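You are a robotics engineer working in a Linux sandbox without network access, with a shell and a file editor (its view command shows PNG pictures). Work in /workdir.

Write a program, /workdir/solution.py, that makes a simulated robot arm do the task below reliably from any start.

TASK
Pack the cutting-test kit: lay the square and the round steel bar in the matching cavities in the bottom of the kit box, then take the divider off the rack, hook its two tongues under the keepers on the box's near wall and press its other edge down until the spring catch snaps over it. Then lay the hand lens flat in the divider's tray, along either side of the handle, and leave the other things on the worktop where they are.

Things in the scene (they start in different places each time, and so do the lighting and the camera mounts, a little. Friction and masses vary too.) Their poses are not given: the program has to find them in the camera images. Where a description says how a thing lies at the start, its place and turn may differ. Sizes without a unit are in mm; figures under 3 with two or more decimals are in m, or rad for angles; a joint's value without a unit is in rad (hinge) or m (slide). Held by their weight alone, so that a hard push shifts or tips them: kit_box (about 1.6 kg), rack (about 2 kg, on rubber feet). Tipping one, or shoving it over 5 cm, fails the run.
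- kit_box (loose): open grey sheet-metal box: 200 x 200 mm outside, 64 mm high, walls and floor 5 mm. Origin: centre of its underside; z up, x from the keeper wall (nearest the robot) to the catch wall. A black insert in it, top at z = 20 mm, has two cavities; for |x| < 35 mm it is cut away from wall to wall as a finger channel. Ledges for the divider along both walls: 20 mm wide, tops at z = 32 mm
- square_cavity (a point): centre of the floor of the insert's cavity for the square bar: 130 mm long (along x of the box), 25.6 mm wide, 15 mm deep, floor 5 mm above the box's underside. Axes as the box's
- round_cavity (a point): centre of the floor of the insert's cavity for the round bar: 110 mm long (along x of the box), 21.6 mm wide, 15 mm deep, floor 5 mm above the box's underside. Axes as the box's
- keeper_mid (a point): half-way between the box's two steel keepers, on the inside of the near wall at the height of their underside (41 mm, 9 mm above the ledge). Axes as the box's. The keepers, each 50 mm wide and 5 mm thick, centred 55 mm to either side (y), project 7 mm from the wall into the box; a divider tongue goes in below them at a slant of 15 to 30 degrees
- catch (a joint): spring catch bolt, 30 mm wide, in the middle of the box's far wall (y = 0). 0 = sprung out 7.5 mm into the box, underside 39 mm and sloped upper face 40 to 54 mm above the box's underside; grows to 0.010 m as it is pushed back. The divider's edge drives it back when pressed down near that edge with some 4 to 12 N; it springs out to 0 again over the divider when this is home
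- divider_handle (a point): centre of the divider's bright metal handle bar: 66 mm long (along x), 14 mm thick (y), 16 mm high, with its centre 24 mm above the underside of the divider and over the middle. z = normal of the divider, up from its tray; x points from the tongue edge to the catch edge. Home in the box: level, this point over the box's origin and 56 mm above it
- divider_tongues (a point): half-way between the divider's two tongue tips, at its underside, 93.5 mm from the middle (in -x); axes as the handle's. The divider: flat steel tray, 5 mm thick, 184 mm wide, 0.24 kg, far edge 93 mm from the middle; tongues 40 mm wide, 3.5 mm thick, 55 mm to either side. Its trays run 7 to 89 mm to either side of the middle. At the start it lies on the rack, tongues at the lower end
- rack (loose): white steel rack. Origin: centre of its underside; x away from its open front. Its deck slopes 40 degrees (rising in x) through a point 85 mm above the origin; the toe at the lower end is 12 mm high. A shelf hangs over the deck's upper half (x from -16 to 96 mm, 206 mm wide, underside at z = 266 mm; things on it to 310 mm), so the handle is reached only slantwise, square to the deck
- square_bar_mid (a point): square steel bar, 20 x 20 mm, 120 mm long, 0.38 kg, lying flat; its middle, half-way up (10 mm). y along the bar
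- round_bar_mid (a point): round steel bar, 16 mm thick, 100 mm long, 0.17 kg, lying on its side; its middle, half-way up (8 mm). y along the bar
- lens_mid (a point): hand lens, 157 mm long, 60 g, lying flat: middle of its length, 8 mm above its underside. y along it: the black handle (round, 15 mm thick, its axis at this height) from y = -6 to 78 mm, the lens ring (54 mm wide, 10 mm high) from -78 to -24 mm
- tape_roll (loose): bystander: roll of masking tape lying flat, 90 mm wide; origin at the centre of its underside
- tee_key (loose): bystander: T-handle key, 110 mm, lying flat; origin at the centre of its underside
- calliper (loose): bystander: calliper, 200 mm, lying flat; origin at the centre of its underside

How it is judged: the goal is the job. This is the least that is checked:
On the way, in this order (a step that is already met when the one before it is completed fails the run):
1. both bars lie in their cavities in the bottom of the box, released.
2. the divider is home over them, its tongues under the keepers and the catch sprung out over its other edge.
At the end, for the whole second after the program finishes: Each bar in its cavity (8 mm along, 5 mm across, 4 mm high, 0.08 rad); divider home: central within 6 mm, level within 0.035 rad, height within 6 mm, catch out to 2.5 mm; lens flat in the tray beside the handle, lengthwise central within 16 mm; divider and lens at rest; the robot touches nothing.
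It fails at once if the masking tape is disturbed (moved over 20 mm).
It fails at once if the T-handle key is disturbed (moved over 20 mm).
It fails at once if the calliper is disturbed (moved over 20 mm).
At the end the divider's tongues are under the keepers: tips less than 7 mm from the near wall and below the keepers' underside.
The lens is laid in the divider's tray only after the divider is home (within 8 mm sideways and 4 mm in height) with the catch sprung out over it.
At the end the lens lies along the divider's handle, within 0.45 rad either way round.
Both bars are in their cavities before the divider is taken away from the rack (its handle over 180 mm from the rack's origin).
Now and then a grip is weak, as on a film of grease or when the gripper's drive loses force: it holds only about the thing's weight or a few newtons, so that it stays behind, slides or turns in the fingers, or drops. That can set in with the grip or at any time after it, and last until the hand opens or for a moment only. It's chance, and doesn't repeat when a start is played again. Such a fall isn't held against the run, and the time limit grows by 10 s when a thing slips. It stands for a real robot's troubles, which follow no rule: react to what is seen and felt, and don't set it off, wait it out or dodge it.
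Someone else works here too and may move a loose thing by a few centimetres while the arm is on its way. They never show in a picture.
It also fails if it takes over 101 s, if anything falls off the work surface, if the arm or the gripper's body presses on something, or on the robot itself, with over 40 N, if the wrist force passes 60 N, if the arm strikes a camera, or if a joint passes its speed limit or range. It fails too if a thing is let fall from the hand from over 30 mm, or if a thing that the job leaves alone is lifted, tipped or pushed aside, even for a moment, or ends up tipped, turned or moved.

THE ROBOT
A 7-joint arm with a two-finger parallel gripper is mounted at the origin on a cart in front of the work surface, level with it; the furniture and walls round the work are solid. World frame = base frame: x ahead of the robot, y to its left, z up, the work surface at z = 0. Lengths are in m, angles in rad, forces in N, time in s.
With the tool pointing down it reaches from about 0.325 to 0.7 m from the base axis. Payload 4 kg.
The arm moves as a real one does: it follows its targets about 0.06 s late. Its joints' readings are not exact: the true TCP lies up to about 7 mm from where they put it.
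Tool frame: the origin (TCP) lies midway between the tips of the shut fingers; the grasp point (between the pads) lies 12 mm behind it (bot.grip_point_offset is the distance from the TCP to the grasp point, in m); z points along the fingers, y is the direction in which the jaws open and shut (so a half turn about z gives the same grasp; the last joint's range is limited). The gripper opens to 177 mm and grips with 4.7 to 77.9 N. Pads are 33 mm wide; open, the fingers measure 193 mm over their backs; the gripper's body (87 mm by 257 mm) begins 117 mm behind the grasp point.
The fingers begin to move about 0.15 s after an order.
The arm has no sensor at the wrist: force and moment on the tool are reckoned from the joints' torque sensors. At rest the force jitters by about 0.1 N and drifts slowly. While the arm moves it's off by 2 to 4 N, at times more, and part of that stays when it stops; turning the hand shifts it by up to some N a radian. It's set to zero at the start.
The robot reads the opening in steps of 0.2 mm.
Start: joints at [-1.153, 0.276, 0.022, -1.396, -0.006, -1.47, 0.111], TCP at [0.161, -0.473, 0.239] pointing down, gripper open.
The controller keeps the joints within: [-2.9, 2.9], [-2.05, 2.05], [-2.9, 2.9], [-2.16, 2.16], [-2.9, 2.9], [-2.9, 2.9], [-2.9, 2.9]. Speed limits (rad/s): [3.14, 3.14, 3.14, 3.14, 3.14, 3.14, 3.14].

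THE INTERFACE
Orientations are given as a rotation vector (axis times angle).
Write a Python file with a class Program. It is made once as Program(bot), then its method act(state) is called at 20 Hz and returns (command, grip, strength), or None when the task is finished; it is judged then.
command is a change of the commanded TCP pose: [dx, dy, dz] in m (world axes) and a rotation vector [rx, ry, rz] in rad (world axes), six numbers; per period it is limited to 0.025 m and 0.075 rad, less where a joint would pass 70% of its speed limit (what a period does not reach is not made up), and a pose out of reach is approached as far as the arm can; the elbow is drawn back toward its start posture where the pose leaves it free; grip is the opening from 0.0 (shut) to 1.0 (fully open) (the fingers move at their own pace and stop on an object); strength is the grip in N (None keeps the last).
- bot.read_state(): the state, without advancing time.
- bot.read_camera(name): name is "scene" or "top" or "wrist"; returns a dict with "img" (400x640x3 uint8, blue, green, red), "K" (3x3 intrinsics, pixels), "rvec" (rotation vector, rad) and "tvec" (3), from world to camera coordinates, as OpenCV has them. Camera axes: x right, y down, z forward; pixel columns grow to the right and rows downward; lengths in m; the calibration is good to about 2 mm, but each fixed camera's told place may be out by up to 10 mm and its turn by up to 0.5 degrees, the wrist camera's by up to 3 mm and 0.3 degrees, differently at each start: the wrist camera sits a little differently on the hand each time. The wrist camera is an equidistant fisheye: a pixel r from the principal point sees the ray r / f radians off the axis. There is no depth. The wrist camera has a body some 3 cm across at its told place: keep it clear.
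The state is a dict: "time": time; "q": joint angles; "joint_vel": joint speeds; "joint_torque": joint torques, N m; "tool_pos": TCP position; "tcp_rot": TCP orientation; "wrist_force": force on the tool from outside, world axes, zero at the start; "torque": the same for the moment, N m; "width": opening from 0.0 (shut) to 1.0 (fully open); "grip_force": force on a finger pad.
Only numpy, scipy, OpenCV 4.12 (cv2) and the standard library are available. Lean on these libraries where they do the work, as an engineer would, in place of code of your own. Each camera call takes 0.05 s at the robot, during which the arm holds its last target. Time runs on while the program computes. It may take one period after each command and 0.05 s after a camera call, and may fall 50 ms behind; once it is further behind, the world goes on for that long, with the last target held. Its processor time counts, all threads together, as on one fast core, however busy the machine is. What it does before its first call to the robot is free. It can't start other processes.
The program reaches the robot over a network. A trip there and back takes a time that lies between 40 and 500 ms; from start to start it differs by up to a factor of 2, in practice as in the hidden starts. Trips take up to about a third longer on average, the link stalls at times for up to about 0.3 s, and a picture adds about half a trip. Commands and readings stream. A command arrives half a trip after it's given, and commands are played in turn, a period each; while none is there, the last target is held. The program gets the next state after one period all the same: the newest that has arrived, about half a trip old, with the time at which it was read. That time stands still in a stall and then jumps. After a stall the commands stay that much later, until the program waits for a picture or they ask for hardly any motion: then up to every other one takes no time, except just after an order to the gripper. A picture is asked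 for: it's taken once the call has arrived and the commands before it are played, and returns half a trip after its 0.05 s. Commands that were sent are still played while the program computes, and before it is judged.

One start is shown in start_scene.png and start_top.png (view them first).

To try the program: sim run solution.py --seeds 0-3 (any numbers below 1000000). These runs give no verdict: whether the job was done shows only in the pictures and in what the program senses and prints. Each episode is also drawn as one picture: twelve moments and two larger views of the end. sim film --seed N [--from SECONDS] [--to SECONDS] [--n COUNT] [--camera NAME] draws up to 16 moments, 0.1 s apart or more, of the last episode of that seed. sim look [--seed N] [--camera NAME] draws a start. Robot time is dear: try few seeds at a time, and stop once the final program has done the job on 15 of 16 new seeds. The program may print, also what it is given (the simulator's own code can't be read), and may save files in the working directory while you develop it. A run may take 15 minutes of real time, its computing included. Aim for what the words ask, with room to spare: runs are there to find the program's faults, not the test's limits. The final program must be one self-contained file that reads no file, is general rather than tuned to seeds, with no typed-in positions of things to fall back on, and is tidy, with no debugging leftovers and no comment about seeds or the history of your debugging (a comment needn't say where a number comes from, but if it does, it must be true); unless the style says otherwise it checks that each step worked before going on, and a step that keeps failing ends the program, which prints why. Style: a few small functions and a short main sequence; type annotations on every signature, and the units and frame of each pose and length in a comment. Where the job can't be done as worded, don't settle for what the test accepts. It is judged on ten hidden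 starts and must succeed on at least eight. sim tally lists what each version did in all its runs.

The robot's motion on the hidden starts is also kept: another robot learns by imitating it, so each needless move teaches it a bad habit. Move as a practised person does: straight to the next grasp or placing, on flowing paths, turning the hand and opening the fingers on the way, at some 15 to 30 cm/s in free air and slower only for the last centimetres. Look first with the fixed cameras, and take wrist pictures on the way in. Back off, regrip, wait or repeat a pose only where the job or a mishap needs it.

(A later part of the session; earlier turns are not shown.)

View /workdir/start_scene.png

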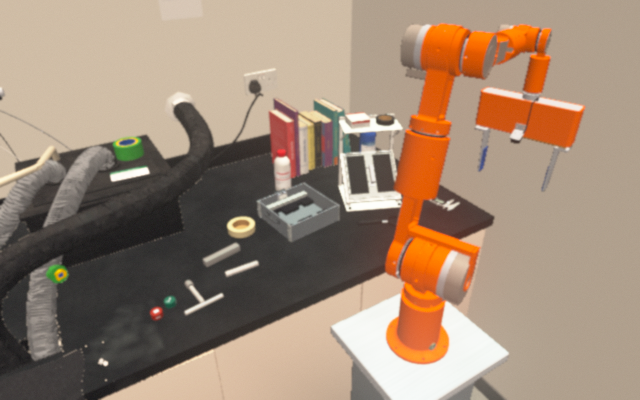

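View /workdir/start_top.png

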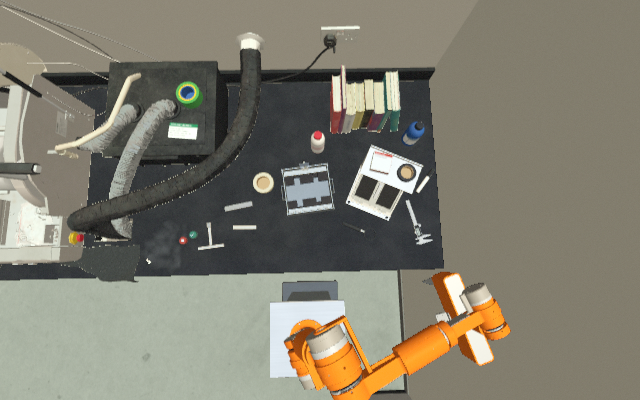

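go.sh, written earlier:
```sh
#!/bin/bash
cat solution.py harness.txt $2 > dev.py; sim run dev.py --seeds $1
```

```bash
cd /workdir && cat -n solution.py | sed -n 1,430p
```

```bash
cd /workdir && cat -n solution.py | sed -n '431,$p'
```

```bash
cd /workdir && cat harness.txt inj.txt go.sh ed.py; ls; sim tally
```

```text
     1	"""Pack the cutting-test kit: two bars into the box, the divider over them, the lens on top.
     2	
     3	Lengths are in mm, angles in degrees and forces in N; metres and radians appear only at the
     4	robot's interface. A pose is a 4x4 matrix, in the world frame unless its comment says otherwise.
     5	Frames: the box's is the task's. A bar's is at its middle, x along it. The divider's is at the
     6	middle of its underside, x towards the catch edge. The lens's is at its middle, x towards the
     7	ring. The hand's is at the TCP, x towards the wrist camera, y across the jaws, z up the fingers.
     8	"""
     9	from __future__ import annotations
    10	
    11	from copy import copy
    12	from dataclasses import dataclass, replace
    13	from itertools import product
    14	from typing import Any, Callable, Generator, Iterable, Iterator, Sequence
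    15	
    16	import cv2
    17	import numpy as np
    18	from numpy.linalg import inv, norm
    19	from scipy.interpolate import interp1d
    20	from scipy.ndimage import convolve1d
    21	from scipy.spatial.transform import Rotation
    22	
    23	cv2.setNumThreads(1)
    24	
    25	Array = np.ndarray
    26	Command = tuple[Array, float, float]
    27	Steps = Generator[Command, None, Any]
    28	Leg = tuple[Array, float]         # hand pose to go to, speed in mm/s
    29	Sighting = tuple[Array, float]    # pose, and the picture's support for it from 0 to 1
    30	Model = Callable[[Array], Array]  # eye point -> Nx2x3 edge pieces, bright side on their left
    31	
    32	PERIOD = 0.05                     # s
    33	FAST, NEAR, SLOW = 270.0, 130.0, 40.0  # mm/s: free air, close to things, last centimetres
    34	TURN_RATES = (80.0, 48.0, 48.0)   # degrees/s of yaw, pitch and roll
    35	FULL_OPENING, OPENING = 177.0, 36.0    # mm between the pads: at most, and round a thing
    36	MARGIN = 18.0                     # mm of room wanted between the hand and the furniture
    37	SLANT = 21.0                      # degrees at which the tongues go under the keepers
    38	TRIES = 5
    39	
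    40	
    41	class Mishap(Exception):
    42	    """A step did not work and has to be tried again."""
    43	
    44	
    45	# ---------------------------------------------------------------- helpers
    46	
    47	def pose(x: float = 0, y: float = 0, z: float = 0,
    48	         yaw: float = 0, pitch: float = 0, roll: float = 0) -> Array:
    49	    """Pose from mm and degrees; a positive pitch raises the x axis."""
    50	    out = np.eye(4)
    51	    out[:3, :3] = Rotation.from_euler("ZYX", (yaw, -pitch, roll), degrees=True).as_matrix()
    52	    out[:3, 3] = x, y, z
    53	    return out
    54	
    55	
    56	def coords(frame: Array) -> Array:
    57	    """The six arguments of pose() that give this frame."""
    58	    turn = Rotation.from_matrix(frame[:3, :3]).as_euler("ZYX", degrees=True)
    59	    return np.r_[frame[:3, 3], turn * (1, -1, 1)]
    60	
    61	
    62	def rigid(shift: Array, rotvec: Array) -> Array:
    63	    """Pose from a shift in mm and a rotation vector in rad."""
    64	    out = np.eye(4)
    65	    out[:3, :3] = cv2.Rodrigues(np.asarray(rotvec, float))[0]
    66	    out[:3, 3] = np.ravel(shift)
    67	    return out
    68	
    69	
    70	def apply(frame: Array, points: Any) -> Array:
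    71	    """Points given in a frame (mm), expressed in that frame's parent."""
    72	    return np.asarray(points) @ frame[:3, :3].T + frame[:3, 3]
    73	
    74	
    75	def grid(xs: Iterable[float], ys: Iterable[float], zs: Iterable[float]) -> Array:
    76	    """All points with these coordinates, Nx3."""
    77	    return np.array(list(product(xs, ys, zs)), float)
    78	
    79	
    80	def cheapest(options: Iterable[Any], cost: Callable[[Any], float]) -> Any:
    81	    """The first option that costs nothing, or else the one that costs least."""
    82	    tried = []
    83	    for option in options:
    84	        tried.append((cost(option), option))
    85	        if tried[-1][0] == 0:
    86	            break
    87	    return min(tried, key=lambda entry: entry[0])[1]
    88	
    89	
    90	# ---------------------------------------------------------------- edge models (mm, own frame)
    91	
    92	def line(a: Any, b: Any, count: int = 0, trim: float = 2.0) -> Array:
    93	    """The edge from a to b in pieces (6 mm long unless counted), less its ends."""
    94	    length = norm(np.subtract(b, a))
    95	    share = np.linspace(trim / length, 1 - trim / length, (count or round(length / 6)) + 1)
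    96	    points = np.add(a, share[:, None] * np.subtract(b, a))
    97	    return np.stack([points[:-1], points[1:]], axis=1)
    98	
    99	
   100	def sides(corners: Sequence[Any]) -> Iterable[tuple[Any, Any]]:
   101	    """The sides of a closed polygon."""
   102	    return zip(corners, [*corners[1:], corners[0]])
   103	
   104	
   105	def outline(corners: Sequence[Any], trim: float = 2.0) -> Array:
   106	    """The edges of a closed polygon."""
   107	    return np.vstack([line(a, b, trim=trim) for a, b in sides(corners)])
   108	
   109	
   110	RIM = outline([(99.3, -99.3, 64), (99.3, 99.3, 64), (-99.3, 99.3, 64), (-99.3, -99.3, 64)], 20)
   111	LEDGES = np.vstack([line((75, 95, 32), (75, -95, 32)), line((-75, -95, 32), (-75, 95, 32))])
   112	BOX_HULL = np.vstack([grid((-103, 103), (-103, 103), (0, 64)), grid((135,), (-25, 25), (64,))])
   113	RACK_HULL = np.vstack([grid((-95, 98), (-103, 103), (0, 12)), grid((85,), (-103, 103), (160,))])
   114	STEM_END = line((124, -3, 50), (124, 3, 50), 2, 0.5)  # of the catch, when it is sprung out
   115	MATS = np.vstack([outline([(-67.6, a, 5.3), (-67.6, b, 5.3), (83.3, b, 5.3), (83.3, a, 5.3)])
   116	                  for a, b in ((15, 83.5), (-83.5, -15))])
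   117	PAD = np.vstack([line(a, b, trim=4) for a, b in (  # left pad of the open hand, hand frame
   118	    ((-14.3, 88.1, 4.5), (14.8, 88.1, 4.5)), ((-14.3, 88.1, 76.6), (-14.3, 88.1, 4.5)),
   119	    ((14.8, 91.3, 76.6), (-14.3, 91.3, 76.6)), ((14.8, 91.3, 4.5), (14.8, 91.3, 76.6)))])
   120	PADS = np.vstack([PAD, PAD[:, ::-1] * (1, -1, 1)])
   121	# Strips of points, 27 abreast, where the lens's handle may lie as seen from its ferrule.
   122	SWINGS = np.r_[-24:25:2, 156:205:2]
   123	STRIPS = np.array([apply(pose(yaw=yaw), grid(range(-72, -12, 3), range(-13, 14), (0,)))
   124	                    for yaw in SWINGS])
   125	
   126	
   127	def box_edges(eye: Array) -> Array:
   128	    """The rim, the ledges, and the floor's outline at the foot or top of the insert's walls."""
   129	    far = [(35, -95), (35, -52.8), (55, -52.8), (55, -31.2), (35, -31.2),
   130	           (35, 29.2), (65, 29.2), (65, 54.8), (35, 54.8), (35, 95)]
   131	    edges = [RIM, LEDGES]
   132	    for a, b in sides(far + [(-x, y) for x, y in far[::-1]]):
   133	        faces_eye = (b[0] - a[0]) * (eye[1] - a[1]) > (b[1] - a[1]) * (eye[0] - a[0])
   134	        z = 5 if faces_eye else 20
   135	        edges.append(line((*a, z), (*b, z)))
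   136	    return np.vstack(edges)
   137	
   138	
   139	def bar_edges(eye: Array, length: float, width: float, is_round: bool) -> Array:
   140	    """A bar's silhouette; its ends count as much as its sides, to tell the bars apart."""
   141	    h, r = length / 2, width / 2
   142	    front, back, left, right = np.where([eye[0] > h, eye[0] < -h, eye[1] > r, eye[1] < -r], -r, r)
   143	    facing, trim = np.eye(4), 3.0
   144	    if is_round:
   145	        facing, trim, left, right = pose(roll=np.degrees(np.arctan2(-eye[1], eye[2]))), 5.0, 0, 0
   146	    return apply(facing, np.vstack([
   147	        line((-h, -r, right), (h, -r, right), 10), line((h, -r, front), (h, r, front), 6, trim),
   148	        line((h, r, left), (-h, r, left), 10), line((-h, r, back), (-h, -r, back), 6, trim)]))
   149	
   150	
   151	@dataclass(eq=False)
   152	class Thing:
   153	    name: str
   154	    edges: Model | None
   155	    size: tuple[float, float]  # mm, along its x and y
   156	    height: float              # mm from its underside up to its origin
   157	    width: float = 0           # mm between the pads when it is held
   158	    strength: float = 0        # N of grip
   159	    home: tuple[float, float, float] = (0, 0, 0)  # mm: its origin's place in the box frame
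   160	
   161	
   162	BOX = Thing("box", box_edges, (200, 200), 0)
   163	SQUARE = Thing("square bar", lambda eye: bar_edges(eye, 120, 20, False), (120, 20), 10,
   164	               20, 25, (0, 42, 15))
   165	ROUND = Thing("round bar", lambda eye: bar_edges(eye, 100, 16, True), (100, 16), 8,
   166	              16, 25, (0, -42, 13))
   167	DIVIDER = Thing("divider", lambda eye: MATS, (187, 184), 0, 14, 70, (0, 0, 32))
   168	LENS = Thing("lens", None, (157, 54), 8, 15, 25, (0, 48, 45))
   169	BARS = (SQUARE, ROUND)
   170	
   171	
   172	def bulk(thing: Thing) -> Array:
   173	    """Points throughout a slab that holds the thing (mm, own frame)."""
   174	    x, y = np.divide(thing.size, 2) + 2
   175	    return grid(np.linspace(-x, x, 5), np.linspace(-y, y, 5), (-thing.height, 10))
   176	
   177	
   178	# ---------------------------------------------------------------- vision
   179	
   180	def sample(image: Array, pixels: Array, how: int = cv2.INTER_LINEAR) -> Array:
   181	    """The image's values at an HxWx2 array of pixels; zero outside it."""
   182	    return cv2.remap(image, pixels.astype(np.float32), None, how)
   183	
   184	
   185	class View:
   186	    """One picture with its camera's pose, and a mask of what the hand does not hide."""
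   187	
   188	    def __init__(self, shot: dict[str, Any], fisheye: bool) -> None:
   189	        self.colour, self.fisheye = shot["img"], fisheye
   190	        self.focal, self.centre = shot["K"][0, 0], shot["K"][:2, 2]  # pixels
   191	        self.pose = inv(rigid(1000 * np.ravel(shot["tvec"]), shot["rvec"]))
   192	        self.grey = cv2.cvtColor(self.colour, cv2.COLOR_BGR2GRAY).astype(np.float32)
   193	        self.light = 255 * (self.grey / 255) ** 2.2  # linear, so that blur does not shift edges
   194	        # Contrast against the black worktop, insert and mats, with bright shades run together.
   195	        self.tone = 255 * self.light / (self.light + 3 * np.percentile(self.light[::4, ::4], 30))
   196	        self.free = np.ones(self.grey.shape, np.uint8)
   197	
   198	    def project(self, frame: Array, points: Array) -> Array:
   199	        """Pixels of points given in a frame (mm)."""
   200	        p = apply(inv(self.pose) @ frame, points)
   201	        r = np.hypot(p[..., :1], p[..., 1:2]) + 1e-9
   202	        scale = np.arctan2(r, p[..., 2:]) / r if self.fisheye else 1 / p[..., 2:]
   203	        return p[..., :2] * scale * self.focal + self.centre
   204	
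   205	    def eye(self, frame: Array) -> Array:
   206	        """The camera's place in a frame, mm."""
   207	        return apply(inv(frame), self.pose[:3, 3])
   208	
   209	    def without(self, frame: Array, points: Array) -> View:
   210	        """This view with the convex body that has these points (mm, in the frame) masked."""
   211	        view, hull = copy(self), cv2.convexHull(self.project(frame, points).astype(np.int32))
   212	        view.free = cv2.fillConvexPoly(self.free.copy(), hull, 0)
   213	        return view
   214	
   215	    def bare_steel(self, box: Array) -> View:
   216	        """This view with the box's bluish paint made black and its steel ledges masked."""
   217	        blue, _, red = cv2.split(255 * (cv2.blur(self.colour, (3, 3)) / np.float32(255)) ** 2.2)
   218	        floor = self.project(box, grid((-25, 0, 25), range(-85, 86, 10), (5,)))[None]
   219	        seen = sample(self.free, floor, cv2.INTER_NEAREST) > 0
   220	        paint = np.median(sample(red / (blue + 1), floor)[seen]) if seen.any() else 0.8
   221	        view = copy(self)
   222	        steel = np.maximum(red - np.float32(paint) * blue, 0)
   223	        view.light = view.tone = 255 * steel / (steel + 50)
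   224	        for ledge in ((81, 95), (-81, -95)):
   225	            view = view.without(box, grid(ledge, (-95, 95), (32,)))
   226	        return view
   227	
   228	    def plan(self, image: Array, centre: Array, half: int, step: float) -> tuple[Array, Array]:
   229	        """An image and the mask, laid on a level square of 2 * half + 1 cells of step mm."""
   230	        x, y = np.meshgrid(*2 * [step * np.arange(-half, half + 1)])
   231	        pixels = self.project(pose(*centre), np.dstack([x, y, 0 * x]))
   232	        return sample(image, pixels), sample(self.free, pixels, cv2.INTER_NEAREST)
   233	
   234	
   235	def search(view: View, thing: Thing, guess: Array, radius: float, yaws: Array) -> list[Array]:
   236	    """Shift the guess level (up to radius mm) and turn it until its edges meet the picture's.
   237	
   238	    Returns the best pose for each yaw, best first.
   239	    """
   240	    eye, centre = view.pose[:3, 3], guess[:3, 3]
   241	    step = max(norm(eye - centre) / view.focal, 2.0, radius / 80)
   242	    border, reach = int(0.8 * thing.size[0] / step), int(radius / step)
   243	    image, free = view.plan(view.tone, centre, border + reach, step)
   244	    gx, gy = (cv2.Sobel(image, -1, *order) / 8 for order in ((1, 0), (0, 1)))
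   245	    weight = cv2.erode(free, np.ones((3, 3))) / (np.hypot(gx, gy) + 20)
   246	    gx, gy = gx * weight, gy * weight
   247	    found = []
   248	    for yaw in yaws:
   249	        turned = pose(*centre, yaw) @ pose(*-centre) @ guess
   250	        edges = thing.edges(view.eye(turned))
   251	        rays = apply(turned, edges[::1 + len(edges) // 80]) - eye
   252	        ends = (eye - centre + rays * (centre[2] - eye[2]) / rays[..., 2:])[..., :2] / step
   253	        along = ends[:, 1] - ends[:, 0]
   254	        along /= norm(along, axis=1, keepdims=True)
   255	        cells = np.clip(ends.mean(axis=1).round().astype(int) + border, 0, 2 * border)
   256	        score = np.zeros((2 * reach + 1,) * 2, np.float32)
   257	        for (i, j), (tx, ty) in zip(cells.tolist(), along.tolist()):
   258	            window = np.s_[j:j + 2 * reach + 1, i:i + 2 * reach + 1]
   259	            score += cv2.addWeighted(gx[window], -ty, gy[window], tx, 0)
   260	        _, best, _, cell = cv2.minMaxLoc(score)
   261	        found.append((best, pose(*step * (np.array(cell) - reach)) @ turned))
   262	    return [frame for _, frame in sorted(found, key=lambda entry: -entry[0])]
   263	
   264	
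   265	def measure(view: View, frame: Array, edges: Array, reach: int) -> tuple[Array, ...]:
   266	    """Per edge piece: its normal, the pixels from it to the picture's edge, found?, in view?"""
   267	    ends = view.project(frame, edges)
   268	    along = ends[:, 1] - ends[:, 0]
   269	    normal = along[:, ::-1] * (1, -1) / (norm(along, axis=1, keepdims=True) + 1e-9)
   270	    offsets = np.arange(-reach - 3, reach + 3)  # pixels
   271	    across = ends.mean(axis=1)[:, None] + offsets[:, None] * normal[:, None]
   272	    profile = sum(sample(view.light, across + k / 3 * along[:, None], cv2.INTER_CUBIC)
   273	                  for k in (-1, 0, 1)) / 3
   274	    slope = profile[:, 3:] - profile[:, 1:-2]
   275	    before, at, after = slope[:, :-2], slope[:, 1:-1], slope[:, 2:]
   276	    is_edge = (at > 6) & (at >= before) & (at >= after)
   277	    merit = is_edge * at / (abs(profile[:, :-5]) + 8) ** 2  # an edge that rises from black wins
   278	    peak = np.arange(len(edges)), merit.argmax(axis=1)
   279	    fine = (after - before) / (2 * np.maximum(2 * at - before - after, 1e-6))
   280	    visible = sample(view.free, across, cv2.INTER_NEAREST).all(axis=1)
   281	    return normal, peak[1] - reach + fine[peak], visible & is_edge[peak], visible
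   282	
   283	
   284	def fit(view: View, model: Model, guess: Array, slack: Sequence[float],
   285	        reaches: Sequence[int] = (8, 4, 2)) -> Sighting:
   286	    """Refine a pose on the picture's edges; slack is the expected error in each of its coords()."""
   287	    start = coords(guess)
   288	
   289	    def moved(x: Array) -> Array:
   290	        return pose(*start + x * slack)
   291	
   292	    x = np.zeros(6)
   293	    for reach in reaches:
   294	        edges = model(view.eye(moved(x)))
   295	        normal, offset, found, _ = measure(view, moved(x), edges, reach)
   296	        middles = edges[found].mean(axis=1)
   297	        base = view.project(moved(x), middles)
   298	        jacobian = np.stack([((view.project(moved(x + d), middles) - base) * normal[found]).sum(1)
   299	                             for d in 0.01 * np.eye(6)], axis=1) / 0.01
   300	        change = np.zeros(6)
   301	        for sigma in reach * np.array([1, 0.5, 0.3, 0.2, 0.2]):  # reweighted, to shed outliers
   302	            weighted = jacobian.T / (sigma ** 2 + (offset[found] - jacobian @ change) ** 2)
   303	            change = np.linalg.solve(weighted @ jacobian + np.eye(6), weighted @ offset[found] - x)
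   304	        x += change
   305	    _, offset, found, visible = measure(view, moved(x), model(view.eye(moved(x))), 2)
   306	    doubt = min(0.15 * np.sum(~visible), 3)
   307	    return moved(x), np.sum(found & (abs(offset) < 1.8)) / (visible.sum() + doubt)
   308	
   309	
   310	def find(view: View, thing: Thing, guess: Array, radius: float, turn: float,
   311	         rise: float = 0.5, tilt: float = 0.1) -> Sighting:
   312	    """The thing's pose within radius mm and turn degrees of yaw of a guess.
   313	
   314	    The guess's height may be out by about rise mm, and its pitch and roll by tilt degrees.
   315	    """
   316	    if thing is LENS:
   317	        return find_lens(view, guess, radius, turn)
   318	    if thing is ROUND:  # its flanks are shaded
   319	        view = copy(view)
   320	        view.light = view.grey
   321	    models = (thing.edges, lambda eye: thing.edges(np.zeros(3)))  # a dim side face may not show
   322	    reaches = (6 + int(tilt), 4, 3, 2) if view.fisheye else (2, 2)
   323	    starts = search(view, thing, guess, radius, np.arange(-turn, turn + 1, 6))[:3]
   324	    return best_of(fit(view, model, start, (8, 8, rise, 4, tilt, tilt), reaches)
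   325	                   for start in starts for model in models[:1 + (thing is SQUARE)])
   326	
   327	
   328	def find_in_box(view: View, bar: Thing, box: Array, guess: Array, radius: float,
   329	                turn: float) -> Sighting:
   330	    """A bar in or on the box. One picture hardly shows its height: that follows from its place."""
   331	    def settle(frame: Array) -> Sighting:
   332	        for _ in range(3):
   333	            frame, support = fit(view, bar.edges, resting(bar, frame, box), (8, 8, 0.4, 4, 0.3, 0.1))
   334	        return frame, support
   335	
   336	    return best_of(map(settle, search(view, bar, guess, radius, np.arange(-turn, turn + 1, 6))[:3]))
   337	
   338	
   339	def resting(bar: Thing, frame: Array, box: Array) -> Array:
   340	    """The pose in which a bar at this place and yaw lies lowest on the box or the worktop."""
   341	    x, y, _, yaw, _, _ = coords(inv(box) @ frame)
   342	    points = grid(np.linspace(-0.49, 0.49, 48) * bar.size[0], (-6, 6), (0,))
   343	    u, v, _ = apply(pose(x, y, 0, yaw), points).T  # mm, box frame
   344	    out = np.maximum(abs(u), abs(v))
   345	    sunk = ((abs(u) < 35) | (abs(u) < 65) & (abs(v - 42) < 12.8)
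   346	            | (abs(u) < 55) & (abs(v + 42) < 10.8))
   347	    ground = np.select([out > 100, out > 95, abs(u) > 75, sunk], [0, 64, 32, 5], 20)
   348	    slopes = np.linspace(-0.6, 0.6, 61)
   349	    middle = (ground - slopes[:, None] * points[:, 0]).max(axis=1) + 0.1 * abs(slopes)
   350	    pitch = np.degrees(np.arctan(slopes[middle.argmin()]))
   351	    return box @ pose(x, y, middle.min() + bar.height, yaw, pitch)
   352	
   353	
   354	def best_of(sightings: Iterable[Sighting]) -> Sighting:
   355	    """The first sighting that is beyond doubt, or else the best supported."""
   356	    return cheapest(sightings, lambda sighting: max(0.9 - sighting[1], 0))
   357	
   358	
   359	def find_lens(view: View, guess: Array, radius: float, turn: float) -> Sighting:
   360	    """The lens is black on black: find its bright ferrule, then the faint stripe of its handle."""
   361	    centre = guess[:3, 3]
   362	    step = max(norm(view.pose[:3, 3] - centre) / view.focal / 2, 0.7)
   363	    half = int((radius + 30) / step)
   364	    image, free = view.plan(view.grey, centre, half, step)
   365	    ground = float(np.percentile(view.grey, 20))
   366	    bright = np.uint8(image > ground + 0.4 * (255 - ground))
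   367	    grey = np.where(view.free, view.grey, np.nan)
   368	    best, highest = (guess, 0.0), -np.inf
   369	    bar = 1 if turn > 45 else -3  # the stripe must show when it alone tells the way round
   370	    for contour in cv2.findContours(bright, cv2.RETR_LIST, cv2.CHAIN_APPROX_NONE)[0]:
   371	        cell, (a, b), angle = cv2.minAreaRect(contour)
   372	        if not (13 < step * max(a, b) < 25 and 4 < step * min(a, b) < 14
   373	                and free[int(cell[1]), int(cell[0])]):
   374	            continue
   375	        axis = pose(*centre + step * np.r_[np.subtract(cell, half), 0], angle + 90 * (a < b))
   376	        strips = np.ma.masked_invalid(sample(grey, view.project(axis, STRIPS)))
   377	        strips = strips.reshape(len(SWINGS), -1, 27)
   378	        profile = np.clip(strips - strips.mean(axis=(1, 2), keepdims=True), -25, 25).mean(axis=1)
   379	        mirrored = profile[:, ::-1]
   380	        score = ((profile + mirrored).std(axis=1) - (profile - mirrored).std(axis=1)).filled(0)
   381	        score -= np.maximum(strips.std(axis=(1, 2)).filled(0) - 15, 0)       # clutter
   382	        score -= (((SWINGS + 90) % 180 - 90) / (8 * step)) ** 2              # off the ferrule's axis
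   383	        off = (coords(axis)[3] + SWINGS - coords(guess)[3] + 180) % 360 - 180
   384	        score[abs(off) > turn + 12] = -np.inf
   385	        if score.max() > highest:
   386	            highest = score.max()
   387	            best = axis @ pose(yaw=SWINGS[score.argmax()]) @ pose(x=-15), 1.0 if highest > bar else 0.5
   388	    return best
   389	
   390	
   391	# ---------------------------------------------------------------- paths
   392	
   393	# Points on the gripper's body and the boss on its back, the camera and the wrist (mm, hand frame).
   394	HAND = np.vstack([grid((-26, 26), np.linspace(-129, 129, 11), np.linspace(128, 235, 5)),
   395	                  grid((-65,), (-20, 20), (120, 165)), grid((60, 96), (-4, 32), (207, 243)),
   396	                  grid((-30, 30), (-30, 30), (280, 340))])
   397	FINGERTIPS = grid((-17, 17), (-26, 26), (0,))           # mm, hand frame
   398	SHOULDER, WRIST, FOLDED = (0, 0, 234), (0, 0, 389), 420  # mm: world; hand frame; least distance
   399	# Fixed furniture: centre line (mm, world) of the hose that hangs over the worktop's far left.
   400	HOSE = np.array([(880, 213), (803, 251), (725, 299), (663, 371), (617, 452), (579, 561)])
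   401	Solid = tuple[Array, tuple[float, float, float]]  # a block's pose and half sizes, mm
   402	
   403	
   404	def furniture(rack: Array) -> list[Solid]:
   405	    """The rack's shelf, back posts and deck, and the hose."""
   406	    solids = [(rack @ pose(40, 0, 288), (56, 103, 22)), (rack @ pose(92, 0, 133), (10, 103, 133)),
   407	              (rack @ pose(z=85, pitch=40) @ pose(-5, 0, -45), (105, 103, 50))]
   408	    for start, run in zip(HOSE, np.diff(HOSE, axis=0)):
   409	        heading = np.degrees(np.arctan2(run[1], run[0]))
   410	        solids.append((pose(*start + run / 2, 245, heading), (norm(run) / 2, 33, 38)))
   411	    return solids
   412	
   413	
   414	def crowding(hands: Sequence[Array], solids: Sequence[Solid], points: Array = HAND) -> float:
   415	    """How far (mm) hand-frame points cut into the MARGIN round solids, summed over hand poses.
   416	
   417	    Folding the elbow to its stop counts too.
   418	    """
   419	    world = np.array([apply(hand, points) for hand in hands])
   420	    cuts = [FOLDED - norm([apply(hand, WRIST) - SHOULDER for hand in hands], axis=1)]
   421	    for frame, half in solids:
   422	        cuts.append(MARGIN - (abs(apply(inv(frame), world)) - half).max(axis=2).min(axis=1))
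   423	    return float(np.maximum(cuts, 0).sum())
   424	
   425	
   426	def holds(thing: Thing) -> Iterator[Array]:
   427	    """Hand poses for holding a thing (own frame): square to it first, then ever more tilted."""
   428	    if thing is DIVIDER:
   429	        yield from (pose(z=11, pitch=pitch) for pitch in (0, -3, -6, -9))
   430	        return
```

```text
   431	    tilts = product((0, 8, 15, 22, 29), (0, -5, 5, -10, 10))
   432	    for pitch, lean in sorted(tilts, key=lambda tilt: tilt[0] + 3.5 * abs(tilt[1])):
   433	        dip = 0.28 * pitch + 0.35 * abs(lean)  # mm that a fingertip's corner hangs below the TCP
   434	        yield pose(-9 * (thing is LENS), 0, 0.25 * thing.height + dip - thing.height, 0, pitch, lean)
   435	
   436	
   437	def trajectory(start: Array, legs: Sequence[Leg]) -> Array:
   438	    """The hand's coords() for each period: straight legs, with corners, start and stop rounded."""
   439	    knots = np.array([coords(start)] + [coords(goal) for goal, _ in legs])
   440	    spans = np.diff(knots, axis=0)
   441	    lasts = np.maximum(norm(spans[:, :3], axis=1) / [speed for _, speed in legs],
   442	                       norm(spans[:, 3:] / TURN_RATES, axis=1))
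   443	    times = np.r_[0, np.cumsum(lasts + 1e-6)]
   444	    window = np.hanning(11)[1:-1]
   445	    clock = np.clip(np.arange(-4 * PERIOD, times[-1] + 5 * PERIOD, PERIOD), 0, times[-1])
   446	    path = interp1d(times, knots, axis=0)(clock)
   447	    return convolve1d(path, window / window.sum(), axis=0, mode="nearest")[1:]
   448	
   449	
   450	def on_ledge(x: float, z: float, slant: float, y: float = 0) -> Array:
   451	    """The divider's pose in the box frame, with its tongue tips at (x, y, z) mm."""
   452	    return pose(x, y, z, pitch=slant) @ pose(x=93.5)
   453	
   454	
   455	# ---------------------------------------------------------------- the robot
   456	
   457	class Arm:
   458	    """Moves, grips and takes pictures. Its generators yield one command a period."""
   459	
   460	    def __init__(self, bot: Any) -> None:
   461	        self.bot, self.state = bot, bot.read_state()
   462	        self.stalled = self.adrift = False
   463	        self.target = pose(161.3, -473.2, 238.7, -71.17)  # commanded hand pose at the start
   464	        self.opening, self.strength = FULL_OPENING, 30.0
   465	        self.load: Thing | None = None
   466	        # The wrist camera's pose in the hand frame: as told, and as its view of the pads has it.
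   467	        view = View(bot.read_camera("wrist"), True)
   468	        blue, _, red = cv2.split(view.colour.astype(np.float32))
   469	        view.light = 2 * np.clip(blue - red, 0, 70)
   470	        hand, _ = fit(view, lambda eye: PADS, self.hand, (2, 2, 2, 0.15, 0.1, 0.1))
   471	        self.told_mount, self.mount = inv(self.hand) @ view.pose, inv(hand) @ view.pose
   472	
   473	    @property
   474	    def hand(self) -> Array:
   475	        """The hand's pose as last read."""
   476	        return rigid(1000 * self.state["tool_pos"], self.state["tcp_rot"]) @ pose(roll=180)
   477	
   478	    @property
   479	    def gap(self) -> float:
   480	        """The opening as last read, mm."""
   481	        return FULL_OPENING * self.state["width"]
   482	
   483	    def command(self, goal: Array) -> Command:
   484	        """The command that shifts the target to this hand pose."""
   485	        shift = (goal[:3, 3] - self.target[:3, 3]) / 1000
   486	        turn = Rotation.from_matrix(goal[:3, :3] @ self.target[:3, :3].T).as_rotvec()
   487	        self.target = goal
   488	        return np.r_[shift, turn], self.opening / FULL_OPENING, self.strength
   489	
   490	    def wait(self, seconds: float, until: Callable[[], bool] = lambda: False) -> Steps:
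   491	        """Hold still for so long, or until the condition is met."""
   492	        for _ in range(round(seconds / PERIOD)):
   493	            if until():
   494	                return
   495	            yield self.command(self.target)
   496	
   497	    def update(self, state: dict[str, Any]) -> None:
   498	        """Take in a new reading, and note if a joint's limits may be cutting commands short."""
   499	        self.stalled, self.state = state["time"] <= self.state["time"], state
   500	        self.adrift |= bool(abs(state["joint_vel"]).max() > 1.9 or abs(state["q"][3]) > 2.13)
   501	
   502	    def move(self, *legs: Leg, limit: float = 11.0, feel: bool = True) -> Steps:
   503	        """Follow the legs; returns False if the force grew by over limit N and stopped it.
   504	
   505	        A move that feels its way waits out stalls of the link, as it would be blind in them.
   506	        """
   507	        calm = self.state["wrist_force"]
   508	        for point in trajectory(self.target, legs):
   509	            yield from self.wait(1.0, lambda: not (feel and self.stalled))
   510	            self.check_load()
   511	            force = self.state["wrist_force"]
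   512	            if norm(force - calm) > limit and norm(force) > norm(calm):
   513	                yield from self.ease()
   514	                yield from self.wait(0.3)
   515	                return False
   516	            yield self.command(pose(*point))
   517	        return True
   518	
   519	    def ease(self) -> Steps:
   520	        """Take the target back to where the hand is held up, so that it stops pressing."""
   521	        start, end = coords(self.target), coords(self.hand)
   522	        for point in np.linspace(start, end, 3 + int(norm(end - start) / 8))[1:]:
   523	            yield self.command(pose(*point))
   524	
   525	    def resync(self) -> Steps:
   526	        """After commands were cut short, let the arm settle and take its pose as the target."""
   527	        yield from self.wait(0.7)
   528	        self.target, self.adrift = self.hand, False
   529	
   530	    def check_load(self) -> None:
   531	        if self.load and abs(self.gap - self.load.width) > 5:
   532	            name, self.load = self.load.name, None
   533	            raise Mishap(f"the {name} is not in the fingers")
   534	
   535	    def grip(self, thing: Thing) -> Steps:
   536	        self.opening, self.strength = 0.0, thing.strength
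   537	        yield from self.wait(1.0, lambda: self.gap < thing.width + 2
   538	                             and self.state["grip_force"] > 0.6 * thing.strength)
   539	        self.load = thing
   540	
   541	    def release(self) -> Steps:
   542	        self.opening, self.load = OPENING, None
   543	        yield from self.wait(1.0, lambda: self.gap > OPENING - 6)
   544	
   545	    def look(self) -> tuple[View, Array]:
   546	        """A wrist picture with the gripper masked, and the hand's pose when it was taken."""
   547	        view = View(self.bot.read_camera("wrist"), True)
   548	        self.state = self.bot.read_state()
   549	        hand = view.pose @ inv(self.told_mount)
   550	        view.pose = hand @ self.mount
   551	        view.free[int(view.centre[1] + 0.31 * view.focal):] = 0
   552	        finger = np.vstack([grid((-17, 17), (-1, 9), (-1,)), grid((-18, 18), (-1, 14), (110,))])
   553	        for side in (1, -1):
   554	            view = view.without(hand, (finger + (0, self.gap / 2, 0)) * (1, side, 1))
   555	        return view, hand
   556	
   557	
   558	class Program:
   559	    """The job: one pick and one placing for each thing, each checked and repeated if need be."""
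   560	
   561	    def __init__(self, bot: Any) -> None:
   562	        self.arm = Arm(bot)
   563	        self.where: dict[Thing, Array] = {}  # each thing's pose, as last known
   564	        self.rack = np.eye(4)
   565	        self.solids: list[Solid] = []        # what the hand must keep clear of
   566	        self.held = np.eye(4)                # pose of the thing in the fingers, hand frame
   567	        self.way_out: list[Leg] = []         # legs that take the hand clear of where it is
   568	        self.height_doubt = 4.0              # mm, of the worktop as the arm's joints put it
   569	        self.steps = self.job()
   570	
   571	    def job(self) -> Steps:
   572	        self.survey()
   573	        yield from self.pack(SQUARE, self.lay)
   574	        yield from self.pack(ROUND, self.lay)
   575	        yield from self.pack(DIVIDER, self.hook)
   576	        yield from self.pack(LENS, self.lay)
   577	        if self.way_out:
   578	            yield from self.arm.move(*self.way_out, feel=False)
   579	        print("The kit is packed.")
   580	
   581	    def act(self, state: dict[str, Any]) -> Command | None:
   582	        self.arm.update(state)
   583	        try:
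   584	            return next(self.steps, None)
   585	        except Mishap as reason:
   586	            print(f"Stopped: {reason}.")
   587	            return None
   588	
   589	    def pack(self, thing: Thing, put: Callable[[Thing], Steps]) -> Steps:
   590	        """Pick a thing up and put it home, taking up the work again after each mishap."""
   591	        for attempt in range(TRIES):
   592	            try:
   593	                if not self.arm.load:
   594	                    if (yield from self.approach(thing, astray=attempt > 0)):
   595	                        return
   596	                    yield from self.take(thing, astray=attempt > 0)
   597	                yield from put(thing)
   598	                yield from self.let_go(thing)
   599	                return
   600	            except Mishap as reason:
   601	                print(f"At {self.arm.state['time']:.1f} s {reason}.")
   602	                yield from self.recover(thing)
   603	        raise Mishap(f"the {thing.name} is not packed after {TRIES} tries")
   604	
   605	    # ------------------------------------------------------------ seeing
   606	
   607	    def survey(self) -> None:
   608	        """Find everything roughly with the top camera, anywhere in front of the robot."""
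   609	        view = View(self.arm.bot.read_camera("top"), False)
   610	
   611	        def spot(thing: Thing, lying: Array, turn: float) -> Array:
   612	            rough, _ = find(view, thing, pose(550) @ lying, 380, turn)
   613	            found, support = find(view, thing, rough, 25, 6)
   614	            if support < 0.5:
   615	                raise Mishap(f"the top camera does not show the {thing.name}")
   616	            return found
   617	
   618	        unshelved = replace(DIVIDER, edges=lambda eye: MATS[MATS[:, 0, 0] < 0])
   619	        self.where[DIVIDER] = spot(unshelved, pose(z=85, pitch=40), 42)
   620	        self.where[BOX] = spot(BOX, pose(), 30)
   621	        self.note_rack()
   622	        view = view.without(self.where[BOX], BOX_HULL)
   623	        for frame, half in self.solids:
   624	            view = view.without(frame, half * grid(*3 * [(-1, 1)]))
   625	        for thing in (*BARS, LENS):
   626	            self.where[thing] = spot(thing, pose(z=thing.height), 90 if thing in BARS else 180)
   627	
   628	    def note_rack(self) -> None:
   629	        """Place the rack under the divider, if that lies on it."""
   630	        x, y, z, yaw, pitch, _ = coords(self.where[DIVIDER])
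   631	        if abs(pitch - 40) < 2 and abs(z - 85) < 10:
   632	            self.rack = pose(x, y, 0, yaw)
   633	            self.solids = furniture(self.rack)
   634	
   635	    def in_box(self, thing: Thing) -> Array:
   636	        """The coords() of a thing in the box frame."""
   637	        return coords(inv(self.where[BOX]) @ self.where[thing])
   638	
   639	    def over_box(self, thing: Thing) -> bool:
   640	        return bool(abs(self.in_box(thing)[:2]).max() < 115)
   641	
   642	    def see_box(self, view: View) -> None:
   643	        """Measure the box afresh, past whatever lies in it or hangs over it."""
   644	        for thing in (*BARS, DIVIDER, LENS):
   645	            view = view.without(self.where[thing], bulk(thing))
   646	        level = pose(*coords(self.where[BOX])[:4])
   647	        found, support = best_of(find(view, BOX, level, radius, 12, self.height_doubt)
   648	                                 for radius in (20, 70))
   649	        if support < 0.6:
   650	            raise Mishap("the box is not to be seen")
   651	        self.where[BOX], self.height_doubt = found, 0.3
   652	
   653	    def sightings(self, thing: Thing, view: View, radius: float, astray: bool) -> Iterator[Sighting]:
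   654	        """Search within radius mm of where a thing should be and, if astray, wherever it may be."""
   655	        box = self.where[BOX]
   656	        x, y, _, yaw, _, _ = coords(self.where[thing])
   657	        reaches = ((radius, 24), (250, 90 if thing in BARS else 180))[:1 + astray]  # mm, degrees
   658	        if thing is DIVIDER:
   659	            tilt = 4 if astray or self.over_box(thing) else 0.1
   660	            yield find(view, thing, self.where[thing], radius, 24, 3 + tilt, tilt)
   661	            for roll, pitch, z in product((0, -20, 20, -40, 40), (0, 20, 40, -20), (15, 70) * astray):
   662	                yield find(view, thing, pose(x, y, z, yaw, pitch, roll), 140, 30, 20, 8)
   663	            return
   664	        if thing in BARS:
   665	            other = ROUND if thing is SQUARE else SQUARE
   666	            view = view.without(self.where[other], bulk(other))
   667	        if astray:
   668	            yield self.sight_in_box(thing, view, box @ pose(*thing.home), 10, 0)
   669	        for radius, turn in reaches:
   670	            if self.over_box(thing) or radius > 100:
   671	                for z in (37,) if thing is LENS else (5, 25, 45)[:1 + 2 * astray]:
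   672	                    guess = pose(x, y, box[2, 3] + z + thing.height, yaw)
   673	                    yield self.sight_in_box(thing, view, guess, radius, turn)
   674	            if not self.over_box(thing) or radius > 100:
   675	                outside = view.without(box, BOX_HULL).without(self.rack, RACK_HULL)
   676	                yield find(outside, thing, pose(x, y, box[2, 3] + thing.height, yaw), radius, turn)
   677	
   678	    def sight_in_box(self, thing: Thing, view: View, guess: Array, radius: float,
   679	                     turn: float) -> Sighting:
   680	        box = self.where[BOX]
   681	        if thing is not LENS:
   682	            return find_in_box(view.bare_steel(box), thing, box, guess, radius, turn)
   683	        found, support = find(view, thing, guess, radius, turn)
   684	        return found, support * (abs(coords(inv(box) @ found)[:2]).max() < 95)
   685	
   686	    def is_home(self, thing: Thing, view: View) -> bool:
   687	        """Whether a thing, as last seen, lies in its place, with room to spare."""
   688	        place = self.in_box(thing)
   689	        if thing is LENS:  # either tray will do
   690	            place[1] = abs(place[1])
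   691	        if thing is not DIVIDER:
   692	            place[3] = (place[3] + 90) % 180 - 90
   693	        limits = {DIVIDER: (4, 4.5, 3.5, 3, 1.6, 1.6), LENS: (11, 14, 10, 12, 90, 90)}
   694	        if (abs(place - (*thing.home, 0, 0, 0)) > limits.get(thing, (4, 4, 3, 4, 4, 90))).any():
   695	            return False
   696	        return thing is not DIVIDER or measure(view, self.where[BOX], STEM_END, 3)[2].any()
   697	
   698	    # ------------------------------------------------------------ moving
   699	
   700	    def travel(self, goal: Array) -> Steps:
   701	        """Take the way out, go on to a hand pose round whatever is in the way, and look()."""
   702	        arm = self.arm
   703	        points = np.vstack([HAND, apply(self.held, bulk(arm.load)) if arm.load else FINGERTIPS])
   704	        solids = [*self.solids, (self.where[BOX] @ pose(15, 0, 30), (117, 115, 30))]
   705	        a, b = coords(self.way_out[-1][0] if self.way_out else arm.target), coords(goal)
   706	        bends = sorted(product((0, 40, 80, 130), (0, 30, 70), (0.5, 0.25, 0.75)),
   707	                       key=lambda bend: bend[0] + bend[1])  # mm back, mm up, share of the way
   708	        vias = (a + share * (b - a) + (-back, 0, up, 0, 0, 0) for back, up, share in bends)
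   709	
   710	        def cost(via: Array) -> float:
   711	            path = np.r_[np.linspace(a, via, 6)[1:], np.linspace(via, b, 6)[1:-1]]
   712	            return crowding([pose(*point) for point in path], solids, points)
   713	
   714	        allowed = 4 * crowding([pose(*a), goal], solids, points) + 3
   715	        via = cheapest(vias, lambda via: max(cost(via) - allowed, 0))
   716	        legs, self.way_out = [*self.way_out, (pose(*via), FAST), (goal, FAST)], []
   717	        if not (yield from arm.move(*legs, limit=22, feel=False)):
   718	            raise Mishap("the hand met something on its way")
   719	        yield from arm.wait(PERIOD)
   720	        view, hand = arm.look()
   721	        error = coords(inv(arm.target) @ hand)
   722	        if arm.adrift or norm(error[:3]) > 9 or norm(error[3:]) > 2:
   723	            yield from arm.resync()
   724	        return view, hand
   725	
   726	    def grasp(self, thing: Thing) -> Array:
   727	        """The hand pose for taking a thing that leaves most room, both here and in the box."""
   728	        x, y, z, yaw, pitch, roll = coords(self.where[thing])
   729	        frames = [pose(x, y, z, yaw, pitch, roll * (thing is DIVIDER))]
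   730	        if thing in BARS:  # either way round, as far as the last joint can turn
   731	            off = abs((yaw - np.degrees(np.arctan2(y, x)) + 180) % 360 - 180)
   732	            turns = sorted(((off, 0), (180 - off, 180)))
   733	            frames = [frames[0] @ pose(yaw=flip) for turn, flip in turns if turn < 140]
   734	        home = self.where[BOX] @ pose(*thing.home)
   735	
   736	        def cost(option: tuple[Array, Array]) -> float:
   737	            hold, frame = option
   738	            upright = pose(*coords(hold)[:5]) if thing in BARS else hold
   739	            return crowding([*(frame @ hold @ pose(z=rise) for rise in (0, 45, 90)), home @ upright],
   740	                            self.solids)
   741	
   742	        hold, self.where[thing] = cheapest(product(holds(thing), frames), cost)
   743	        return self.where[thing] @ hold
   744	
   745	    def approach(self, thing: Thing, astray: bool) -> Steps:
   746	        """Go over a thing and locate it with the wrist camera; returns whether it is at home."""
   747	        self.arm.opening, rise = min(self.arm.opening, 100), 90
   748	        for _ in range(4):
   749	            view, _ = yield from self.travel(self.grasp(thing) @ pose(z=rise))
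   750	            if astray and self.over_box(thing):
   751	                self.see_box(view)
   752	            found, support = best_of(self.sightings(thing, view, 70, astray))
   753	            if support < 0.78:
   754	                astray, rise = True, rise + 50
   755	                continue
   756	            shift = coords(inv(self.where[thing]) @ found)
   757	            self.where[thing] = found
   758	            if self.is_home(thing, view):
   759	                return True
   760	            if norm(shift[:3]) < (20 if astray else 60) and norm(shift[3:5]) < 25:
   761	                return False
   762	            rise = 90
   763	        raise Mishap(f"the {thing.name} is not to be seen")
   764	
   765	    def take(self, thing: Thing, astray: bool) -> Steps:
   766	        """Come down on a thing and grip it."""
   767	        arm = self.arm
   768	        if thing is DIVIDER:
   769	            self.note_rack()
   770	        hand, arm.opening = self.grasp(thing), OPENING
   771	        yield from arm.move((hand @ pose(z=50), NEAR),
   772	                            (hand @ pose(z=18), SLOW if astray else NEAR), (hand, SLOW))
   773	        if norm(arm.target[:3, 3] - hand[:3, 3]) > 7:
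   774	            raise Mishap(f"the fingers are held up above the {thing.name}")
   775	        yield from arm.grip(thing)
   776	        x, _, z, _, pitch, roll = coords(inv(arm.hand) @ self.where[thing])
   777	        self.held = pose(x, 0, z, 0, pitch, roll * (thing in (ROUND, LENS)))  # the pads align it
   778	        arm.check_load()
   779	        if thing is DIVIDER:
   780	            self.way_out = [(arm.target @ pose(z=15), NEAR), (arm.target @ pose(z=55), FAST)]
   781	        else:
   782	            self.way_out = [(self.raised(95), FAST)]
   783	
   784	    def raised(self, z: float) -> Array:
   785	        """The hand's target drawn back along the fingers, to at least z mm above the worktop."""
   786	        hand = self.arm.target
   787	        return hand @ pose(z=max(z - hand[2, 3], 0) / hand[2, 2])
   788	
   789	    def placing(self, thing: Thing) -> Array:
   790	        """The hand pose that has a thing at home; the round bar may roll to keep the hand clear."""
   791	        leans = (0, -5, -10, -15) if thing is ROUND else (0,)
   792	        homes = (pose(*thing.home) @ pose(z=0.7 - 0.3 * lean, roll=lean) for lean in leans)
   793	        return cheapest((self.where[BOX] @ home @ inv(self.held) for home in homes),
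   794	                        lambda hand: crowding([pose(z=z) @ hand for z in (0, 45, 90)], self.solids))
   795	
   796	    def lay(self, thing: Thing) -> Steps:
   797	        """Carry a bar or the lens over its place in the box, look, and lower it."""
   798	        arm = self.arm
   799	        hand = self.placing(thing)
   800	        view, hand = yield from self.travel(pose(z=95 - hand[2, 3]) @ hand)
   801	        self.where[thing] = hand @ self.held
   802	        self.see_box(view)
   803	        hand = self.placing(thing)
   804	        yield from arm.move((pose(z=45) @ hand, NEAR), (pose(z=22) @ hand, NEAR), (hand, SLOW))
   805	        if arm.target[2, 3] - hand[2, 3] > 24:
   806	            raise Mishap(f"the {thing.name} is held up above its place")
   807	
   808	    def slanted(self, x: float, z: float, slant: float = SLANT, y: float = 0) -> Array:
   809	        """The hand pose that has the divider's tongue tips at (x, y, z) mm in the box frame."""
   810	        return self.where[BOX] @ pose(x, y, z, pitch=slant) @ pose(x=93.5) @ inv(self.held)
   811	
   812	    def hook(self, thing: Thing) -> Steps:
   813	        """Get the divider's tongues under the keepers, swing it down and press it past the catch."""
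   814	        tips = apply(inv(self.where[BOX]) @ self.where[thing], (-93.5, 0, 0))  # mm, box frame
   815	        if norm(tips - (-93, 0, 32)) > 4.5:
   816	            yield from self.offer_up(thing)
   817	        self.way_out = []
   818	        slant = coords(inv(self.where[BOX]) @ self.arm.target @ self.held)[4]
   819	        swing = [(self.slanted(-95, 32.5, share * slant), SLOW) for share in (0.67, 0.33)]
   820	        yield from self.arm.move(*swing, (self.slanted(-95, 32, 0), 30),
   821	                                 (self.slanted(-95, 27.5, -1), 20), limit=24)
   822	        yield from self.arm.wait(0.2)
   823	        yield from self.arm.ease()
   824	
   825	    def offer_up(self, thing: Thing) -> Steps:
   826	        """Bring the divider in from the side, so that the box shows past it, and hook it in."""
   827	        arm = self.arm
   828	        if self.over_box(thing) and self.way_out:
   829	            self.way_out = [(pose(z=50) @ arm.target, NEAR)]
   830	        stops = (self.slanted(-82 - back, 92, y=y) for y in (-60, 60) for back in (0, 25, 50))
   831	        view, hand = yield from self.travel(cheapest(stops, lambda at: crowding([at], self.solids)))
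   832	        found, support = best_of(find(view, thing, hand @ pose(pitch=pitch) @ self.held, 24, 0, 8, 4)
   833	                                 for pitch in (0, -12, 12, -24, 24, -36))
   834	        if support < 0.8:
   835	            raise Mishap("the divider is not to be seen in the fingers")
   836	        x, _, z, _, pitch, _ = coords(inv(hand) @ found)
   837	        self.held, self.where[thing] = pose(x, 0, z, 0, pitch), found
   838	        self.see_box(view)
   839	        if not (yield from arm.move((self.slanted(-82, 78), NEAR), (self.slanted(-82, 44), 70),
   840	                                    (self.slanted(-82, 33), SLOW), (self.slanted(-95, 33), SLOW))):
   841	            yield from arm.move((self.where[BOX] @ pose(x=8) @ inv(self.where[BOX]) @ arm.target, SLOW))
   842	            raise Mishap("the tongues do not go under the keepers")
   843	
   844	    def let_go(self, thing: Thing) -> Steps:
   845	        """Open the fingers and make sure that the thing lies at home."""
   846	        arm = self.arm
   847	        self.where[thing] = arm.target @ self.held
   848	        yield from arm.release()
   849	        self.way_out = [(self.raised(95), FAST)]
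   850	        view, _ = arm.look()
   851	        found, support = best_of(self.sightings(thing, view, 16, astray=False))
   852	        if support > 0.6:
   853	            self.where[thing] = found
   854	        self.see_box(view)
   855	        if support <= 0.6 or not self.is_home(thing, view):
   856	            raise Mishap(f"the {thing.name} does not lie in its place")
   857	
   858	    def recover(self, thing: Thing) -> Steps:
   859	        """Plan the hand's way out after a mishap, and reckon where a dropped thing went."""
   860	        arm = self.arm
   861	        self.way_out = [(pose(z=max(130 - arm.target[2, 3], 0)) @ arm.target, NEAR)]
   862	        if arm.load:
   863	            self.where[thing] = arm.target @ self.held
   864	            return
   865	        if arm.opening == 0:
   866	            fell = arm.hand @ self.held
   867	            if norm(fell[:2, 3] - self.where[thing][:2, 3]) > 60:
   868	                self.where[thing] = pose(*fell[:2, 3], 60, coords(fell)[3])
   869	            yield from arm.release()
   870	        self.way_out = [(self.raised(80), NEAR)]
```

```text

# ---- development harness
import pickle as _pk, time as _tm, os as _os
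_find=find
def find(view,thing,guess,radius,turn,*a,**k):
    r=_find(view,thing,guess,radius,turn,*a,**k)
    if view.fisheye and (r[1]>.55 or radius<75): print(f"  {_P.arm.state['time']:5.1f} {thing.name:10}",coords(r[0]).round(1),'moved',(coords(r[0])-coords(guess))[:6].round(1),round(float(r[1]),2))
    return r
_fib=find_in_box
def find_in_box(view,thing,box,guess,*a):
    r=_fib(view,thing,box,guess,*a); print(f"  {_P.arm.state['time']:5.1f} {thing.name:10} in box",coords(inv(box)@r[0]).round(1),round(float(r[1]),2)); return r
np.set_printoptions(suppress=True,linewidth=170)
class _Bot:
    def __init__(s,b): s.b=b; s.pics=[]
    def read_state(s): return s.b.read_state()
    def read_camera(s,n):
        c=s.b.read_camera(n); s.pics.append((n,c,s.b.read_state(),{t.name:v for t,v in getattr(_P,'where',{}).items()})); return c
_Program=Program
class Program(_Program):
    def __init__(s,bot):
        global _P; _P=s; s.log=[]; s.rec=_Bot(bot); super().__init__(s.rec)
    def act(s,st):
        try: r=super().act(st)
        except Exception:
            import traceback; print(traceback.format_exc()); r=None
        r=INJECT(s,st,r)
        s.log.append((st,coords(s.arm.target),s.arm.opening,s.arm.load and s.arm.load.name))
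        if r is None:
            n=f'/workdir/d/r{int(_tm.time()*10)%1000000}_{_os.getpid()%100}.pk'; print(n)
            _pk.dump(dict(log=s.log,pics=s.rec.pics,mount=s.arm.mount,told=s.arm.told_mount),open(n,'wb'))
        return r
def INJECT(s,st,r): return r
import random as _r
_plan={n:_r.uniform(*t) for n,t in PLAN.items()}
_st={'n':0,'left':0}
def INJECT(s,st,r):
    if r is None: return r
    l=s.arm.load
    _st['n']=_st['n']+1 if l else 0
    if l and l.name in _plan and _st['n']*.05>_plan[l.name]:
        print('  INJECT',l.name,round(_plan.pop(l.name),2),coords(s.arm.target).round()); _st['left']=5; _st['w']=l.width+12
    if _st['left']: _st['left']-=1; return r[0],_st['w']/177,r[2]
    return r
#!/bin/bash
cat solution.py harness.txt $2 > dev.py; sim run dev.py --seeds $1
s=open('solution.py').read()
def rep(a,b):
    global s
    assert s.count(a)==1,(a,s.count(a)); s=s.replace(a,b)
def between(a,b,new):
    global s
    i=s.index(a); j=s.index(b,i) if b else len(s); s=s[:i]+new+s[j:]
def save(): open('solution.py','w').write(s)
d
dev.py
dump.py
ed.py
ex1.py
ex2.py
fk.py
go.sh
harness.txt
hose.py
i1.txt
i2.txt
inj.txt
m1.py
m2.py
m3.py
m4.py
m5.py
m6.py
o.txt
per.py
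pics
pk.py
sh.py
solution.py
start_scene.png
start_top.png
t1.py
t2.py
t3.py
u.py
v.png
v2.png
vel.py
version 1, dump.py: 2 runs, on seeds 0-1; peak wrist force 0 N, highest fall 0 mm, largest shift of a thing to be left alone 0 mm
version 2, ex1.py: 1 runs, on seeds 0; peak wrist force 2 N, highest fall 0 mm, largest shift of a thing to be left alone 0 mm
version 3, dump.py: 12 runs, on seeds 2-13; peak wrist force 0 N, highest fall 0 mm, largest shift of a thing to be left alone 0 mm
version 4, ex2.py: 1 runs, on seeds 0; peak wrist force 29 N, highest fall 0 mm, largest shift of a thing to be left alone 0 mm
version 5, dev.py: 1 runs, on seeds 0; peak wrist force 16 N, highest fall 0 mm, largest shift of a thing to be left alone 0 mm
version 6, dev.py: 4 runs, on seeds 1-4; peak wrist force 42 N, highest fall 0 mm, largest shift of a thing to be left alone 0 mm
version 7, dev.py: 4 runs, on seeds 2-4,13; peak wrist force 61 N, highest fall 0 mm, largest shift of a thing to be left alone 0 mm
version 8, dev.py: 4 runs, on seeds 2,8-9,12; peak wrist force 29 N, highest fall 1 mm, largest shift of a thing to be left alone 0 mm
version 9, dev.py: 4 runs, on seeds 20-23; peak wrist force 46 N, highest fall 79 mm, largest shift of a thing to be left alone 4 mm
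version 10, dev.py: 4 runs, on seeds 24-27; peak wrist force 24 N, highest fall 59 mm, largest shift of a thing to be left alone 1 mm
The program as it stands hasn't run.
```

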